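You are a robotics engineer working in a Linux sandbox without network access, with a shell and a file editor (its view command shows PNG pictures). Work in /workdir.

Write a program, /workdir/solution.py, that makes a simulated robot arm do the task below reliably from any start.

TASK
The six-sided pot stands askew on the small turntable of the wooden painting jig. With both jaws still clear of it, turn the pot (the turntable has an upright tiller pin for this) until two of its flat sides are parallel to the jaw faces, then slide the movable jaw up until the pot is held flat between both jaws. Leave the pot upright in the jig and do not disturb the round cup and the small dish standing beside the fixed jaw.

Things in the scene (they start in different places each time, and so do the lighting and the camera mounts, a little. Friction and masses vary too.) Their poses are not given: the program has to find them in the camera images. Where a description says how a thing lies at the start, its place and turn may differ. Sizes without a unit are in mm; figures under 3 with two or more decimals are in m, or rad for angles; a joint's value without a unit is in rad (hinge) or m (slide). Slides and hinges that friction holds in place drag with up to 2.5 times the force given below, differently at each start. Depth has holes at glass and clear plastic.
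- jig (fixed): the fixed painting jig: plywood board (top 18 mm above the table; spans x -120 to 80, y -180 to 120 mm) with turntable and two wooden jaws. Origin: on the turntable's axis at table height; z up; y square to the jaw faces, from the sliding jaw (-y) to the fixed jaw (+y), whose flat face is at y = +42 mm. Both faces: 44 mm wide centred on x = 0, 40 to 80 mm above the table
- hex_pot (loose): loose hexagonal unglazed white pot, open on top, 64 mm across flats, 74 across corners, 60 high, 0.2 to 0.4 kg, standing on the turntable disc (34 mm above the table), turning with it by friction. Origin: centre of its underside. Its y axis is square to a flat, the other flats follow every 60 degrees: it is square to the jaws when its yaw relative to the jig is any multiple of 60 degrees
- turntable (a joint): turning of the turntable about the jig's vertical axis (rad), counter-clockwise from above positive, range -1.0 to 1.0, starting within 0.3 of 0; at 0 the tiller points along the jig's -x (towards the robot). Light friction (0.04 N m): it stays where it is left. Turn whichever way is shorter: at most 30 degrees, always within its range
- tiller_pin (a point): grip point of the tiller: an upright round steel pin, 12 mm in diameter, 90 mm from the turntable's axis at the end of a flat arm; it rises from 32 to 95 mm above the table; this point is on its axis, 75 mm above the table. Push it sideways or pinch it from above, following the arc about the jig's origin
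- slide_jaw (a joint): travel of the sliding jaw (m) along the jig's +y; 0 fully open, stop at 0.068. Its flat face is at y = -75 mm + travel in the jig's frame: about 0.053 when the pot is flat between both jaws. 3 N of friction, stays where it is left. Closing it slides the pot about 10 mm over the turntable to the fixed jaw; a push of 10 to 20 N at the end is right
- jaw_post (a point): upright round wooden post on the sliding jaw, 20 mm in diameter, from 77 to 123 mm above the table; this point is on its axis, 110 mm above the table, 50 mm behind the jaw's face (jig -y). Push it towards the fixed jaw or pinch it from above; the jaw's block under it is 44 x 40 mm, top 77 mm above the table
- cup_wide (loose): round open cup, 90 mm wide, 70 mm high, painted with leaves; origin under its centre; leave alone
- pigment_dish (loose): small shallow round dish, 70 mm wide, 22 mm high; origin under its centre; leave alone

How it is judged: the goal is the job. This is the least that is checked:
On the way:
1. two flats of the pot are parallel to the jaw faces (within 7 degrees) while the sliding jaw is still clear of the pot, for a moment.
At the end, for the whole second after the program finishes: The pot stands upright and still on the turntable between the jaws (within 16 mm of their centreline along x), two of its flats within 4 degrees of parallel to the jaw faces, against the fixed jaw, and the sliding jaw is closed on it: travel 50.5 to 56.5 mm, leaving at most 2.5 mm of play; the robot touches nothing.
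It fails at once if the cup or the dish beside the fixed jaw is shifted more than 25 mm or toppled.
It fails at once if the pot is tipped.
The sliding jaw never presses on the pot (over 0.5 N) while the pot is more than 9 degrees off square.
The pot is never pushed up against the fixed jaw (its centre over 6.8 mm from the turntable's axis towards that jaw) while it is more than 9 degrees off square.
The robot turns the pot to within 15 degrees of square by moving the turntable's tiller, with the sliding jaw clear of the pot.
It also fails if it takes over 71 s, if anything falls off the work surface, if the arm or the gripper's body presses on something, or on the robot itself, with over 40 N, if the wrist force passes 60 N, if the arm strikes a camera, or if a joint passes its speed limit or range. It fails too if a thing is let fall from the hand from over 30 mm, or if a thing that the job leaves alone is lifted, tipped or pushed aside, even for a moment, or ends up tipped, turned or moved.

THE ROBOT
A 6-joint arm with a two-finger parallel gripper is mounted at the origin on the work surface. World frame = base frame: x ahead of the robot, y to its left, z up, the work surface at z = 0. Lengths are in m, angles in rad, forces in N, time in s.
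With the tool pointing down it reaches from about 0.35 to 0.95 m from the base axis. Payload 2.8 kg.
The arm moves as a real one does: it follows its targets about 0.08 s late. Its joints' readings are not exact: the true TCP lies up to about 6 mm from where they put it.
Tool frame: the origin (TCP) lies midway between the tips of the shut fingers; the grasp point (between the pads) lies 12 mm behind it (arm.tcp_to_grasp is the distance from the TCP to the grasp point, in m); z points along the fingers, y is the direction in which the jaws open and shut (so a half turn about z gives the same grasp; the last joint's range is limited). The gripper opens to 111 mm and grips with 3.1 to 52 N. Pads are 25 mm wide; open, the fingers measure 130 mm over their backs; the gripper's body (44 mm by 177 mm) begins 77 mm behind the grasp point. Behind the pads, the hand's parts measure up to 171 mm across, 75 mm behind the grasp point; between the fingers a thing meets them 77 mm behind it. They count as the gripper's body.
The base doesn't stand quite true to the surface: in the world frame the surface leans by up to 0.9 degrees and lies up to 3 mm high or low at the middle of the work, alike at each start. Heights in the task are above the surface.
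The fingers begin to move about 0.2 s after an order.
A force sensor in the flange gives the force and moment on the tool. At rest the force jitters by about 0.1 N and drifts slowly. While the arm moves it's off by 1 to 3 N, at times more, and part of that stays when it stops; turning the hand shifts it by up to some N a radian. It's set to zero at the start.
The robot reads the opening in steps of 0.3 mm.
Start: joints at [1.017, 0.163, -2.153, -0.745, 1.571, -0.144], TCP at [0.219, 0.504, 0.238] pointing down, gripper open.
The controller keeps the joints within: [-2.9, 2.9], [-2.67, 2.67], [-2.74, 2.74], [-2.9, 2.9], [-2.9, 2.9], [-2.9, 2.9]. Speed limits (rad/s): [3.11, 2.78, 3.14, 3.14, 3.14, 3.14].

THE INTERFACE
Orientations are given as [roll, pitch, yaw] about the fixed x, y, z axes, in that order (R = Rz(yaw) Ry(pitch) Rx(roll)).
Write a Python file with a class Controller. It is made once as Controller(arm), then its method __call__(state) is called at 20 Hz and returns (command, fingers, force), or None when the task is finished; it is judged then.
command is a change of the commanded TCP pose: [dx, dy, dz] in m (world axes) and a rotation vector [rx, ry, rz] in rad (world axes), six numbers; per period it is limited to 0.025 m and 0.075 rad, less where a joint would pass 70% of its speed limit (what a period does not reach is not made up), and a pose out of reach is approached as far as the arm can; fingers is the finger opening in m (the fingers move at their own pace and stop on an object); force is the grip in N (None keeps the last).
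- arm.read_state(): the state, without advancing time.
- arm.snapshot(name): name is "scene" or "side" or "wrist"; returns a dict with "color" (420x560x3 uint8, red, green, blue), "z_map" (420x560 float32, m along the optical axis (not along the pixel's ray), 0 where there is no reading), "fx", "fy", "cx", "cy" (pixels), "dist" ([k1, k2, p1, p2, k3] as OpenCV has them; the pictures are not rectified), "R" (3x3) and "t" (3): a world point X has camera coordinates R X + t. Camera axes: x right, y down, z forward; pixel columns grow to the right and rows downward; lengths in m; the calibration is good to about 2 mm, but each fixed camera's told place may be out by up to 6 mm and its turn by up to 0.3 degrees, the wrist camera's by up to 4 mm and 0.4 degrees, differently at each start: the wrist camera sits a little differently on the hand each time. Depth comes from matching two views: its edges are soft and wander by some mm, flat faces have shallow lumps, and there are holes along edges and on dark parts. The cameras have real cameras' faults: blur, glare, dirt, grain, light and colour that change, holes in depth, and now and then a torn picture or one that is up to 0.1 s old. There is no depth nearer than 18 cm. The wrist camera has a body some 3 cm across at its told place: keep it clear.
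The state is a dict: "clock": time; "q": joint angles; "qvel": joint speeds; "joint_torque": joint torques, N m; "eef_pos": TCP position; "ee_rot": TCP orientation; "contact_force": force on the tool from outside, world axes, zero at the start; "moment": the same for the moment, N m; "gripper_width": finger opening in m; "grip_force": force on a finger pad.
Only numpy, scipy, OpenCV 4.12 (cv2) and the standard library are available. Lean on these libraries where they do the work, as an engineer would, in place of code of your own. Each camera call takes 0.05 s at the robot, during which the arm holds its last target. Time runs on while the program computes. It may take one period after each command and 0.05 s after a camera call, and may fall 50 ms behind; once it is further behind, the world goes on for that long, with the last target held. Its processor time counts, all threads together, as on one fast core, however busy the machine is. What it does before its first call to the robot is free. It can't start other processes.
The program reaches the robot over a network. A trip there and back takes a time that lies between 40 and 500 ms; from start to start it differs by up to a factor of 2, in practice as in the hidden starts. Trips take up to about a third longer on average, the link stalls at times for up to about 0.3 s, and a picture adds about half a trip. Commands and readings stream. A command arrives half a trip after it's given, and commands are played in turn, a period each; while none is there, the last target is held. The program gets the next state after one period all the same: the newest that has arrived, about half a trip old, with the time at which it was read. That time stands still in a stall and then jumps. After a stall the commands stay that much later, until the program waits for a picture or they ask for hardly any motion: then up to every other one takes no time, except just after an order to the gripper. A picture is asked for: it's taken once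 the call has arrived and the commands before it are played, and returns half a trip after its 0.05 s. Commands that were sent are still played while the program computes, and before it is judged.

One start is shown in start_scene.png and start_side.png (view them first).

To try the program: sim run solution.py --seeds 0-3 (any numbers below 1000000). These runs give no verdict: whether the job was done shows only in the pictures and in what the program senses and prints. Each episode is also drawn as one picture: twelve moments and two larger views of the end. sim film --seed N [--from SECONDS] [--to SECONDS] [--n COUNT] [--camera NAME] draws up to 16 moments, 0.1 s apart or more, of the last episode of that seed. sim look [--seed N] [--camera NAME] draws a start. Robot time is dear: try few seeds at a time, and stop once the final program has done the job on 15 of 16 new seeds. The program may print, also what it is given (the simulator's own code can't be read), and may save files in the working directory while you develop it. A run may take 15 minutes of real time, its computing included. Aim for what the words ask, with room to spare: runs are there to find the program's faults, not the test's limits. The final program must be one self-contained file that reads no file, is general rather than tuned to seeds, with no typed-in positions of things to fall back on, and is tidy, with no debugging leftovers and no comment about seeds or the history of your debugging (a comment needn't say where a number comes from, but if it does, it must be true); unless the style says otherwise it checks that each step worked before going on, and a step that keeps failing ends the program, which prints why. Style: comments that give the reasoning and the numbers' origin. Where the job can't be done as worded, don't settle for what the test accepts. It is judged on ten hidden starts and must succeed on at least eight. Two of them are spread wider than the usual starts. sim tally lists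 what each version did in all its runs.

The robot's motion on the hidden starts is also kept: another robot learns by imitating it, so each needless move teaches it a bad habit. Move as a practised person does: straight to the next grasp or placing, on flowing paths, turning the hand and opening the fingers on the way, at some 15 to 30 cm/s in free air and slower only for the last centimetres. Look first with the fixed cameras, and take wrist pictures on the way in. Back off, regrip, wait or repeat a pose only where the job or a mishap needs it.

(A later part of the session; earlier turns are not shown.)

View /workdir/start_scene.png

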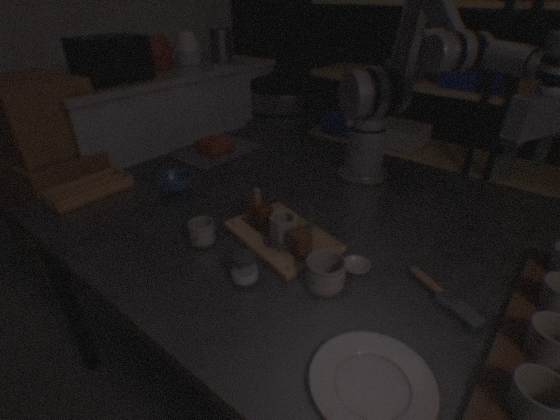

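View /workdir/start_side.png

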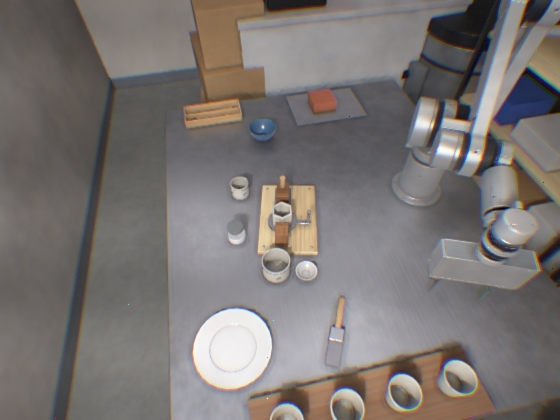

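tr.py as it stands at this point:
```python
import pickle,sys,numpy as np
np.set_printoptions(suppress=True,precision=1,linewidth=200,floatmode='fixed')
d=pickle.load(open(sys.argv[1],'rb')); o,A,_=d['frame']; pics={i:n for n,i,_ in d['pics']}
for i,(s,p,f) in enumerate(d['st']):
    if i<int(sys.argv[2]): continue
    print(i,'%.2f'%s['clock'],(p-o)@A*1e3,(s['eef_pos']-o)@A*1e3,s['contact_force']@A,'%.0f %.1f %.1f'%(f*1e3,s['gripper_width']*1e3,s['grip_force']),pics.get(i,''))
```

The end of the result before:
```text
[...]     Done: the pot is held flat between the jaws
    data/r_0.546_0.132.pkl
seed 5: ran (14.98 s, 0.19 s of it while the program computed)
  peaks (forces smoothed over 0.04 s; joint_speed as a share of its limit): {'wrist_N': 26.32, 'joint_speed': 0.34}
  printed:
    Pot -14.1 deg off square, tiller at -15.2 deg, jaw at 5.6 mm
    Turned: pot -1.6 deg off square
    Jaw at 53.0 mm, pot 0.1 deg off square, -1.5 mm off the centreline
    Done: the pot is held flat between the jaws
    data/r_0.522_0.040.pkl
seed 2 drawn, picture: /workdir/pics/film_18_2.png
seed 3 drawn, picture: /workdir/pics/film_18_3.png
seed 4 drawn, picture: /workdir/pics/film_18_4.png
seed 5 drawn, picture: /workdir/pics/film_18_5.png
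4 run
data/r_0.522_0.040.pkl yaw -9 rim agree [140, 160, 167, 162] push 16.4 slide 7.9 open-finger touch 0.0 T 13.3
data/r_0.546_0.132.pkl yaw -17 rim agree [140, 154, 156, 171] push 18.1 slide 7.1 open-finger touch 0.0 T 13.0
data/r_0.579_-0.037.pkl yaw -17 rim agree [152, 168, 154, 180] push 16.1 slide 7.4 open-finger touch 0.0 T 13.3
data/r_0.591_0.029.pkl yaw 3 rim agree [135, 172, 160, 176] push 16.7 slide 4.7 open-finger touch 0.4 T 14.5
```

```bash
cd /workdir; python tr.py data/r_0.591_0.029.pkl 150;  python tr.py data/r_0.522_0.040.pkl 160 | head -60
```

```text
150 9.12 [  -0.0 -118.7   99.3] [  -1.5 -112.2  125.3] [ 0.9 -2.0 -1.0] 44 43.9 0.0 
151 9.17 [  -0.0 -118.7   98.7] [  -0.9 -113.2  118.5] [ 0.6 -1.3 -0.2] 44 43.9 0.0 
152 9.22 [  -0.0 -118.7   98.5] [  -0.1 -113.7  113.0] [-0.4 -1.1 -0.5] 44 43.9 0.0 
153 9.27 [   0.0 -118.7   98.5] [   1.0 -114.3  109.1] [-0.7 -1.4 -1.0] 44 43.9 0.0 
154 9.32 [   0.0 -118.7   98.5] [   1.9 -115.2  106.2] [-0.3 -1.6 -0.8] 0 43.9 0.0 
155 9.36 [   0.0 -118.7   98.5] [   2.5 -115.9  104.5] [-0.5 -1.3 -0.5] 0 43.9 0.0 
156 9.41 [   0.0 -118.7   98.5] [   2.9 -116.8  103.0] [ 0.0 -1.5 -0.9] 0 43.9 0.0 
157 9.47 [   0.0 -118.7   98.5] [   2.7 -117.5  101.8] [-0.2 -1.6 -0.1] 0 43.9 0.0 
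158 9.51 [   0.0 -118.7   98.5] [   2.2 -117.8  101.1] [ 0.7 -1.5 -0.2] 0 43.9 0.0 
159 9.57 [   0.0 -118.7   98.5] [   1.7 -118.1  100.6] [ 0.5 -1.6  0.0] 0 43.9 0.0 
160 9.62 [   0.0 -118.7   98.5] [   1.4 -118.3  100.5] [ 0.2 -1.5 -0.1] 0 43.9 0.0 
161 9.66 [   0.0 -118.7   98.5] [   1.3 -118.4  100.5] [ 0.4 -1.2 -0.2] 0 43.9 0.0 
162 9.72 [   0.0 -118.7   98.5] [   1.1 -118.6  100.4] [ 0.4 -1.3 -0.1] 0 43.1 0.0 
163 9.76 [   0.0 -118.7   98.5] [   0.9 -118.6  100.3] [ 0.4 -1.3  0.1] 0 39.7 0.0 
164 9.82 [   0.0 -118.7   98.5] [   0.8 -118.7  100.2] [ 0.6 -1.2 -0.2] 0 33.7 0.0 
165 9.87 [   0.0 -118.7   98.5] [   0.7 -118.7  100.2] [ 0.1 -1.1 -0.3] 0 27.6 0.0 
166 9.92 [   0.0 -118.7   98.5] [   0.7 -118.8  100.2] [ 0.6 -8.9 -0.9] 0 21.5 3.1 
167 9.97 [  -0.0 -118.0   98.5] [   0.7 -118.8  100.2] [-1.5 -0.4  4.8] 0 19.3 25.0 
168 10.02 [   0.0 -117.0   98.5] [   0.8 -118.8  100.1] [-6.3  1.5 10.3] 0 19.3 25.0 
169 10.07 [   0.0 -115.8   98.5] [   0.8 -118.9  100.1] [-8.2  2.0 13.3] 0 19.3 25.0 
170 10.11 [   0.0 -114.1   98.5] [   0.8 -118.9  100.1] [-8.4  2.0 12.9] 0 19.3 25.0 
171 10.17 [   0.0 -112.0   98.5] [   0.8 -118.9  100.1] [-8.2  1.9 13.1] 0 19.3 25.0 
172 10.22 [   0.0 -109.2   98.5] [   0.8 -118.9  100.1] [-8.5  1.9 13.2] 0 19.3 25.0 
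173 10.27 [   0.0 -106.2   98.5] [   0.8 -118.9  100.1] [-6.9  1.3 13.8] 0 19.3 25.0 
174 10.32 [   0.0 -103.2   98.5] [   0.7 -118.8  100.1] [-3.3  0.3 10.3] 0 19.3 25.0 
175 10.36 [   0.0 -100.2   98.5] [   0.7 -118.8  100.1] [-0.1 -1.2  8.2] 0 19.6 25.0 
176 10.41 [  0.0 -97.2  98.5] [   0.7 -118.8  100.1] [ 3.2 -3.0  5.4] 0 19.6 25.0 
177 10.47 [  0.0 -94.2  98.5] [   0.7 -117.8  100.1] [ 0.0 -5.8  9.6] 0 19.6 25.0 
178 10.51 [  0.0 -91.2  98.5] [   0.8 -116.3  100.1] [-5.4 -5.8 18.7] 0 19.6 25.1 
179 10.57 [  0.0 -88.2  98.5] [   0.9 -113.4   99.9] [-12.7  -5.7  30.2] 0 19.6 25.1 
180 10.62 [  0.0 -85.2  98.5] [   1.0 -110.8   99.8] [-17.5  -6.9  38.5] 0 19.6 25.1 
181 10.66 [  0.0 -82.4  98.5] [   1.2 -108.6   99.7] [-15.1  -6.4  38.9] 0 19.6 25.1 
182 10.72 [  0.0 -80.2  98.5] [   1.4 -105.2   99.5] [-19.4  -6.5  44.7] 0 19.6 25.1 
183 10.77 [  0.0 -78.4  98.5] [   1.6 -102.2   99.4] [-17.0  -6.8  41.4] 0 19.6 25.1 
184 10.82 [  0.0 -76.9  98.5] [  1.7 -99.1  99.4] [-11.6  -5.7  36.3] 0 19.6 25.1 
185 10.87 [  0.0 -75.8  98.5] [  1.7 -96.0  99.3] [-13.7  -6.5  38.3] 0 19.6 25.1 
186 10.92 [  0.0 -74.9  98.5] [  1.7 -93.0  99.3] [-15.1  -6.5  39.1] 0 19.6 25.1 
187 10.97 [  0.0 -74.1  98.5] [  1.7 -90.2  99.3] [-14.6  -5.8  38.4] 0 19.6 25.1 
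188 11.02 [  0.0 -73.6  98.5] [  1.6 -87.8  99.3] [-14.6  -6.0  38.7] 0 19.6 25.1 
189 11.07 [  0.0 -73.1  98.5] [  1.6 -85.9  99.3] [-15.4  -5.5  38.9] 0 19.6 25.1 
190 11.12 [  0.0 -72.7  98.5] [  1.6 -84.4  99.3] [-15.4  -5.5  39.5] 0 19.6 25.1 
191 11.17 [  0.0 -72.4  98.5] [  1.6 -83.2  99.2] [-16.3  -5.8  39.7] 0 19.6 25.1 
192 11.22 [  0.0 -72.2  98.5] [  1.6 -82.3  99.3] [-16.5  -6.5  40.2] 0 19.6 25.1 
193 11.27 [  0.0 -71.9  98.5] [  1.6 -81.6  99.2] [-17.0  -6.2  39.7] 0 19.6 25.1 
194 11.32 [  0.0 -71.7  98.5] [  1.6 -81.1  99.2] [-17.3  -6.3  39.7] 0 19.6 25.1 
195 11.37 [  0.0 -71.4  98.5] [  1.6 -80.6  99.2] [-16.9  -5.8  40.5] 0 19.6 25.1 
196 11.42 [  0.0 -71.2  98.5] [  1.6 -80.2  99.2] [-17.0  -6.2  40.3] 0 19.6 25.1 
197 11.47 [  0.0 -70.9  98.5] [  1.6 -79.9  99.2] [-17.3  -5.8  40.0] 0 19.6 25.1 
198 11.52 [  0.0 -70.7  98.5] [  1.6 -79.7  99.2] [-17.2  -5.8  39.9] 0 19.6 25.1 
199 11.57 [  0.0 -70.4  98.5] [  1.6 -79.5  99.2] [-17.7  -5.7  40.3] 0 19.6 25.1 
200 11.62 [  0.0 -70.2  98.5] [  1.6 -79.2  99.2] [-17.4  -6.1  40.6] 0 19.6 25.1 
201 11.67 [ -0.0 -69.9  98.5] [  1.6 -79.0  99.2] [-17.3  -5.9  40.4] 0 19.6 25.1 
202 11.71 [ -0.0 -69.7  98.5] [  1.6 -78.8  99.2] [-17.7  -5.6  40.7] 0 19.6 25.1 
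203 11.77 [ -0.0 -69.4  98.5] [  1.6 -78.5  99.2] [-17.7  -6.3  40.6] 0 19.6 25.1 
204 11.82 [ -0.0 -69.2  98.5] [  1.6 -78.2  99.2] [-17.8  -6.2  40.3] 0 19.6 25.1 
205 11.87 [ -0.0 -68.9  98.5] [  1.6 -78.0  99.2] [-17.4  -6.2  40.4] 0 19.6 25.1 
206 11.91 [ -0.0 -68.7  98.5] [  1.6 -77.8  99.2] [-17.3  -6.0  40.3] 0 19.6 25.1 
207 11.97 [ -0.0 -68.4  98.5] [  1.6 -77.5  99.2] [-17.4  -6.0  40.8] 0 19.6 25.1 
208 12.02 [ -0.0 -68.2  98.5] [  1.6 -77.2  99.2] [-17.7  -5.9  40.8] 0 19.6 25.1 
209 12.07 [ -0.0 -67.9  98.5] [  1.6 -77.0  99.2] [-17.8  -6.2  40.8] 0 19.6 25.1 
210 12.12 [ -0.0 -67.7  98.5] [  1.6 -76.7  99.2] [-17.5  -5.8  41.1] 0 19.6 25.1 
211 12.17 [ -0.0 -67.4  98.5] [  1.6 -76.4  99.2] [-17.4  -6.2  40.8] 0 19.6 25.1 
212 12.22 [ -0.0 -67.2  98.5] [  1.6 -76.2  99.2] [-18.0  -6.0  41.0] 0 19.6 25.1 
213 12.26 [ -0.0 -66.9  98.5] [  1.6 -76.0  99.2] [-17.5  -6.1  41.5] 0 19.6 25.1 
214 12.32 [ -0.0 -66.7  98.5] [  1.6 -75.7  99.2] [-17.7  -6.1  41.1] 0 19.6 25.1 
215 12.37 [ -0.0 -66.4  98.5] [  1.6 -75.5  99.2] [-18.0  -6.3  41.4] 0 19.6 25.1 
216 12.41 [ -0.0 -66.2  98.5] [  1.6 -75.2  99.2] [-17.8  -6.5  41.7] 0 19.6 25.1 
217 12.47 [ -0.0 -65.9  98.5] [  1.6 -74.9  99.2] [-18.2  -6.4  41.4] 0 19.6 25.1 
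218 12.52 [ -0.0 -65.7  98.5] [  1.6 -74.7  99.2] [-18.2  -6.1  41.4] 0 19.6 25.1 
219 12.56 [ -0.0 -65.4  98.5] [  1.6 -74.5  99.2] [-18.1  -5.8  41.6] 0 19.6 25.1 
220 12.62 [ -0.0 -65.2  98.5] [  1.6 -74.2  99.2] [-17.9  -5.9  41.3] 0 19.6 25.1 
221 12.67 [ -0.0 -64.9  98.5] [  1.6 -73.9  99.2] [-18.4  -6.0  41.4] 0 19.6 25.1 
222 12.71 [ -0.0 -64.7  98.5] [  1.6 -73.7  99.2] [-18.5  -6.1  41.4] 0 19.6 25.1 
223 12.77 [ -0.0 -64.4  98.5] [  1.6 -73.4  99.2] [-18.6  -6.2  41.9] 0 19.6 25.1 
224 12.82 [ -0.0 -64.2  98.5] [  1.6 -73.2  99.2] [-18.8  -5.8  41.8] 0 19.6 25.1 
225 12.87 [ -0.0 -63.9  98.5] [  1.6 -72.9  99.2] [-18.9  -5.9  42.0] 0 19.6 25.1 
226 12.92 [ -0.0 -63.7  98.5] [  1.6 -72.7  99.2] [-18.3  -5.7  41.8] 0 19.6 25.1 
227 12.97 [ -0.0 -63.4  98.5] [  1.6 -72.4  99.2] [-18.6  -6.0  41.4] 0 19.6 25.1 
228 13.02 [ -0.0 -63.2  98.5] [  1.6 -72.2  99.2] [-18.6  -5.8  41.8] 0 19.6 25.1 
229 13.07 [ -0.0 -62.9  98.5] [  1.6 -72.1  99.2] [-18.5  -8.5  40.4] 0 19.6 25.1 
230 13.12 [ -0.0 -62.7  98.5] [  1.6 -72.0  99.2] [-17.9  -9.1  39.6] 0 19.6 25.1 
231 13.17 [ -0.0 -62.4  98.5] [  1.6 -72.0  99.2] [-17.2 -10.1  39.2] 0 19.6 25.1 
232 13.22 [ -0.0 -62.2  98.5] [  1.6 -72.0  99.2] [-16.5 -11.4  38.4] 0 19.6 25.1 
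233 13.27 [ -0.0 -61.9  98.5] [  1.6 -72.0  99.2] [-16.0 -12.3  37.2] 0 19.6 25.1 
234 13.32 [ -0.0 -61.9  98.5] [  1.6 -72.0  99.2] [-13.1 -13.7  34.2] 44 19.6 25.1 
235 13.37 [ -0.0 -61.9  98.5] [  1.6 -72.0  99.2] [-12.7 -14.5  33.2] 44 19.6 25.1 
236 13.42 [ -0.0 -61.9  98.5] [  1.6 -72.0  99.2] [-12.3 -15.7  32.4] 44 19.6 25.1 
237 13.47 [ -0.0 -61.9  98.5] [  1.5 -72.0  99.3] [-11.5 -16.7  31.7] 44 19.6 25.1 
238 13.51 [ -0.0 -61.9  98.5] [  1.5 -72.0  99.3] [-11.1 -17.5  31.1] 44 19.6 25.1 
239 13.57 [ -0.0 -61.9  98.5] [  1.5 -72.0  99.3] [-10.7 -18.1  30.3] 44 19.6 25.1 
240 13.61 [ -0.0 -61.9  98.5] [  1.5 -72.0  99.3] [-10.5 -18.1  30.0] 44 19.6 25.1 
241 13.67 [ -0.0 -61.9  98.5] [  1.5 -72.0  99.3] [-10.4 -18.0  30.1] 44 19.6 25.1 
242 13.72 [ -0.0 -61.9  98.5] [  1.5 -71.7  99.1] [  2.8 -12.0   7.7] 44 20.4 5.2 
243 13.77 [ -0.0 -61.9  98.6] [  1.0 -69.8  98.4] [-0.2 -2.7  0.9] 44 24.6 0.4 
244 13.82 [ -0.0 -61.9  99.8] [  0.3 -68.4  97.8] [ 0.4 -2.2 -0.3] 44 29.8 0.0 
245 13.87 [ -0.0 -61.9 102.8] [  0.1 -67.3  97.5] [ 0.1 -1.9 -1.0] 44 35.9 0.0 
246 13.92 [ -0.0 -61.9 107.9] [  0.1 -66.2  97.5] [ 0.3 -1.6 -0.7] 44 40.8 0.0 
247 13.97 [ -0.0 -61.9 114.8] [  0.2 -65.2  97.5] [ 0.1 -1.7 -0.7] 44 43.1 0.0 
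248 14.02 [ -0.0 -61.9 122.7] [  0.0 -64.2  97.1] [ 0.3 -1.4 -0.4] 44 43.6 0.0 
249 14.06 [ -0.0 -61.9 130.7] [ -0.3 -63.5  96.9] [-0.9 -1.6 -0.7] 44 43.9 0.0 
250 14.12 [ -0.0 -61.9 138.1] [ -0.9 -62.5  97.6] [-0.2 -1.2 -1.4] 44 43.9 0.0 
251 14.16 [ -0.0 -61.9 144.4] [ -1.6 -62.1  99.1] [-0.2 -0.8 -1.2] 44 43.9 0.0 
252 14.22 [ -0.0 -61.9 149.2] [ -2.9 -61.4 103.5] [ 0.3 -1.4 -1.7] 44 43.9 0.0 
253 14.27 [ -0.0 -61.9 152.4] [ -4.1 -61.0 109.5] [-0.5 -1.4 -1.9] 44 43.9 0.0 
254 14.31 [ -0.0 -61.9 154.2] [ -5.0 -60.6 115.7] [ 0.2 -1.0 -2.3] 44 43.9 0.0 
255 14.37 [ -0.0 -61.9 154.9] [ -4.9 -60.5 126.0] [ 0.2 -2.0 -1.0] 44 43.9 0.0 
256 14.41 [ -0.0 -61.9 155.0] [ -4.3 -60.6 133.6] [ 0.4 -1.6 -0.7] 44 43.9 0.0 
257 14.47 [ -0.0 -61.9 155.0] [ -3.4 -60.6 142.9] [ 0.1 -0.7  0.0] 44 43.9 0.0 wrist
160 9.57 [   0.0 -118.7   98.5] [   0.4 -119.7   99.7] [ 3.1 -3.9  2.7] 0 19.6 13.4 
161 9.62 [   0.0 -117.7   98.5] [   0.5 -119.7   99.6] [-3.0 -2.8  9.8] 0 19.6 25.0 
162 9.67 [   0.0 -116.4   98.5] [   0.5 -119.7   99.6] [-3.7 -2.6 11.8] 0 19.6 25.0 
163 9.72 [   0.0 -114.8   98.5] [   0.5 -119.7   99.6] [-3.9 -2.4 11.4] 0 19.6 25.0 
164 9.77 [   0.0 -112.6   98.5] [   0.5 -119.7   99.6] [-4.0 -2.5 11.5] 0 19.6 25.0 
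165 9.82 [   0.0 -109.8   98.5] [   0.5 -119.7   99.6] [-4.0 -2.5 11.4] 0 19.6 25.0 
166 9.87 [   0.0 -106.8   98.5] [   0.5 -119.7   99.6] [-3.9 -2.4 11.7] 0 19.6 25.0 
167 9.92 [   0.0 -103.8   98.5] [   0.5 -119.7   99.6] [-3.8 -3.0 11.6] 0 19.6 25.0 
168 9.97 [   0.0 -100.8   98.5] [   0.5 -119.3   99.6] [-4.1 -7.5 11.2] 0 19.6 25.0 
169 10.01 [ -0.0 -97.8  98.5] [   0.5 -118.3   99.6] [-4.5 -8.2 12.2] 0 19.6 25.0 
170 10.07 [ -0.0 -94.8  98.5] [   0.5 -116.0   99.6] [-5.5 -8.5 14.1] 0 19.6 25.0 
171 10.12 [ -0.0 -91.8  98.5] [   0.5 -113.3   99.6] [-5.6 -8.0 14.8] 0 19.6 25.0 
172 10.17 [ -0.0 -88.8  98.5] [   0.4 -110.3   99.5] [-5.9 -8.3 16.3] 0 19.6 25.0 
173 10.22 [ -0.0 -85.8  98.5] [   0.4 -107.2   99.5] [-4.0 -8.3 16.6] 0 19.6 25.0 
174 10.27 [ -0.0 -82.8  98.5] [   0.3 -104.1   99.5] [-2.7 -8.6 15.8] 0 19.6 25.0 
175 10.32 [ -0.0 -80.4  98.5] [   0.3 -101.1   99.5] [ 0.3 -8.3 15.7] 0 19.6 25.0 
176 10.37 [ -0.0 -78.5  98.5] [  0.2 -98.0  99.5] [ 3.7 -8.4 14.7] 0 19.6 25.0 
177 10.42 [ -0.0 -76.9  98.5] [  0.1 -95.0  99.5] [ 8.3 -7.6 12.7] 0 19.6 25.0 
178 10.47 [ -0.0 -75.7  98.5] [  0.0 -92.0  99.5] [13.4 -7.3  8.8] 0 19.6 25.0 
179 10.52 [ -0.0 -74.7  98.5] [ -0.1 -89.0  99.6] [16.9 -7.5  3.8] 0 19.6 25.0 
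180 10.57 [ -0.0 -73.9  98.5] [ -0.2 -86.2  99.6] [23.8 -8.0  1.1] 0 19.6 25.0 
181 10.62 [ -0.0 -73.3  98.5] [ -0.1 -83.8  99.6] [21.4 -7.3 -4.1] 0 19.6 25.0 
182 10.67 [ -0.0 -72.7  98.5] [ -0.2 -82.0  99.6] [23.6 -8.2 -7.5] 0 19.6 25.0 
183 10.72 [ -0.0 -72.3  98.5] [ -0.2 -80.5  99.7] [ 24.8  -8.5 -10.5] 0 19.6 25.0 
184 10.77 [ -0.0 -72.0  98.5] [ -0.2 -79.3  99.7] [ 25.2  -8.0 -12.5] 0 19.6 25.0 
185 10.82 [ -0.0 -71.8  98.5] [ -0.2 -78.4  99.7] [ 24.6  -7.8 -11.0] 0 19.6 25.0 
186 10.86 [ -0.0 -71.5  98.5] [ -0.2 -77.8  99.6] [21.2 -7.7 -4.7] 0 19.6 25.0 
187 10.92 [ -0.0 -71.3  98.5] [ -0.2 -77.1  99.6] [18.9 -8.2 -1.3] 0 19.6 25.0 
188 10.97 [ -0.0 -71.0  98.5] [ -0.2 -76.6  99.6] [19.9 -8.0 -2.9] 0 19.6 25.0 
189 11.02 [ -0.0 -70.8  98.5] [ -0.2 -76.3  99.6] [19.7 -8.2 -3.9] 0 19.6 25.0 
190 11.07 [ -0.0 -70.5  98.5] [ -0.2 -76.0  99.6] [20.4 -7.9 -4.7] 0 19.6 25.0 
191 11.12 [ -0.0 -70.3  98.5] [ -0.2 -75.7  99.6] [20.9 -8.1 -5.2] 0 19.6 25.0 
192 11.17 [  0.0 -70.0  98.5] [ -0.2 -75.5  99.6] [20.8 -7.8 -6.0] 0 19.6 25.0 
193 11.22 [  0.0 -69.8  98.5] [ -0.2 -75.2  99.6] [21.2 -8.2 -6.7] 0 19.6 25.0 
194 11.26 [  0.0 -69.5  98.5] [ -0.2 -75.0  99.6] [21.2 -8.1 -7.1] 0 19.6 25.0 
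195 11.32 [  0.0 -69.3  98.5] [ -0.2 -74.8  99.6] [21.8 -7.9 -7.9] 0 19.6 25.0 
196 11.37 [  0.0 -69.0  98.5] [ -0.2 -74.5  99.6] [21.8 -8.0 -8.9] 0 19.6 25.0 
197 11.42 [  0.0 -68.8  98.5] [ -0.2 -74.3  99.6] [22.0 -7.5 -9.2] 0 19.6 25.0 
198 11.47 [  0.0 -68.5  98.5] [ -0.3 -74.0  99.6] [22.0 -7.6 -9.5] 0 19.6 25.0 
199 11.52 [  0.0 -68.3  98.5] [ -0.2 -73.8  99.7] [ 22.2  -7.9 -10.5] 0 19.6 25.0 
200 11.57 [  0.0 -68.0  98.5] [ -0.3 -73.5  99.6] [ 22.5  -7.7 -11.2] 0 19.6 25.0 
201 11.62 [  0.0 -67.8  98.5] [ -0.3 -73.3  99.7] [ 22.8  -7.5 -11.3] 0 19.6 25.0 
202 11.67 [  0.0 -67.5  98.5] [ -0.3 -73.0  99.7] [ 22.9  -7.6 -11.9] 0 19.6 25.0 
203 11.72 [  0.0 -67.3  98.5] [ -0.3 -72.8  99.7] [ 22.7  -8.0 -12.4] 0 19.6 25.0 
204 11.77 [  0.0 -67.0  98.5] [ -0.3 -72.5  99.7] [ 22.4  -7.9 -13.5] 0 19.6 25.0 
205 11.82 [  0.0 -66.8  98.5] [ -0.3 -72.3  99.7] [ 22.7  -8.3 -14.1] 0 19.6 25.0 
206 11.87 [  0.0 -66.5  98.5] [ -0.3 -72.0  99.7] [ 23.0  -8.2 -14.7] 0 19.6 25.0 
207 11.92 [  0.0 -66.3  98.5] [ -0.3 -71.8  99.7] [ 23.3  -8.4 -15.1] 0 19.6 25.0 
208 11.97 [  0.0 -66.0  98.5] [ -0.3 -71.6  99.6] [19.9 -8.1 -7.2] 0 19.6 25.0 
209 12.02 [  0.0 -65.8  98.5] [ -0.2 -71.3  99.6] [17.7 -8.1 -2.8] 0 19.6 25.0 
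210 12.07 [  0.0 -65.5  98.5] [ -0.2 -71.0  99.6] [17.8 -8.1 -3.7] 0 19.6 25.0 
211 12.12 [  0.0 -65.3  98.5] [ -0.2 -70.8  99.6] [18.7 -9.9 -4.4] 0 19.6 25.0 
212 12.17 [  0.0 -65.3  98.5] [ -0.2 -70.8  99.6] [ 18.4 -11.7  -5.4] 44 19.6 25.0 
213 12.22 [  0.0 -65.3  98.5] [ -0.2 -70.8  99.6] [ 18.9 -12.5  -6.1] 44 19.6 25.0 
214 12.27 [  0.0 -65.3  98.5] [ -0.2 -70.8  99.6] [ 18.9 -13.7  -6.7] 44 19.6 25.0 
215 12.32 [  0.0 -65.3  98.5] [ -0.2 -70.8  99.6] [ 18.8 -14.9  -7.9] 44 19.6 25.0 
216 12.37 [  0.0 -65.3  98.5] [ -0.2 -70.8  99.6] [ 19.4 -16.1  -8.7] 44 19.6 25.1 
217 12.42 [  0.0 -65.3  98.5] [ -0.2 -70.8  99.6] [ 19.7 -16.4  -9.3] 44 19.6 25.1 
218 12.47 [  0.0 -65.3  98.5] [ -0.2 -70.8  99.6] [ 19.7 -16.3  -9.4] 44 19.6 25.1 
219 12.52 [  0.0 -65.3  98.5] [ -0.2 -70.8  99.6] [ 19.4 -16.5  -9.5] 44 19.6 25.1
```

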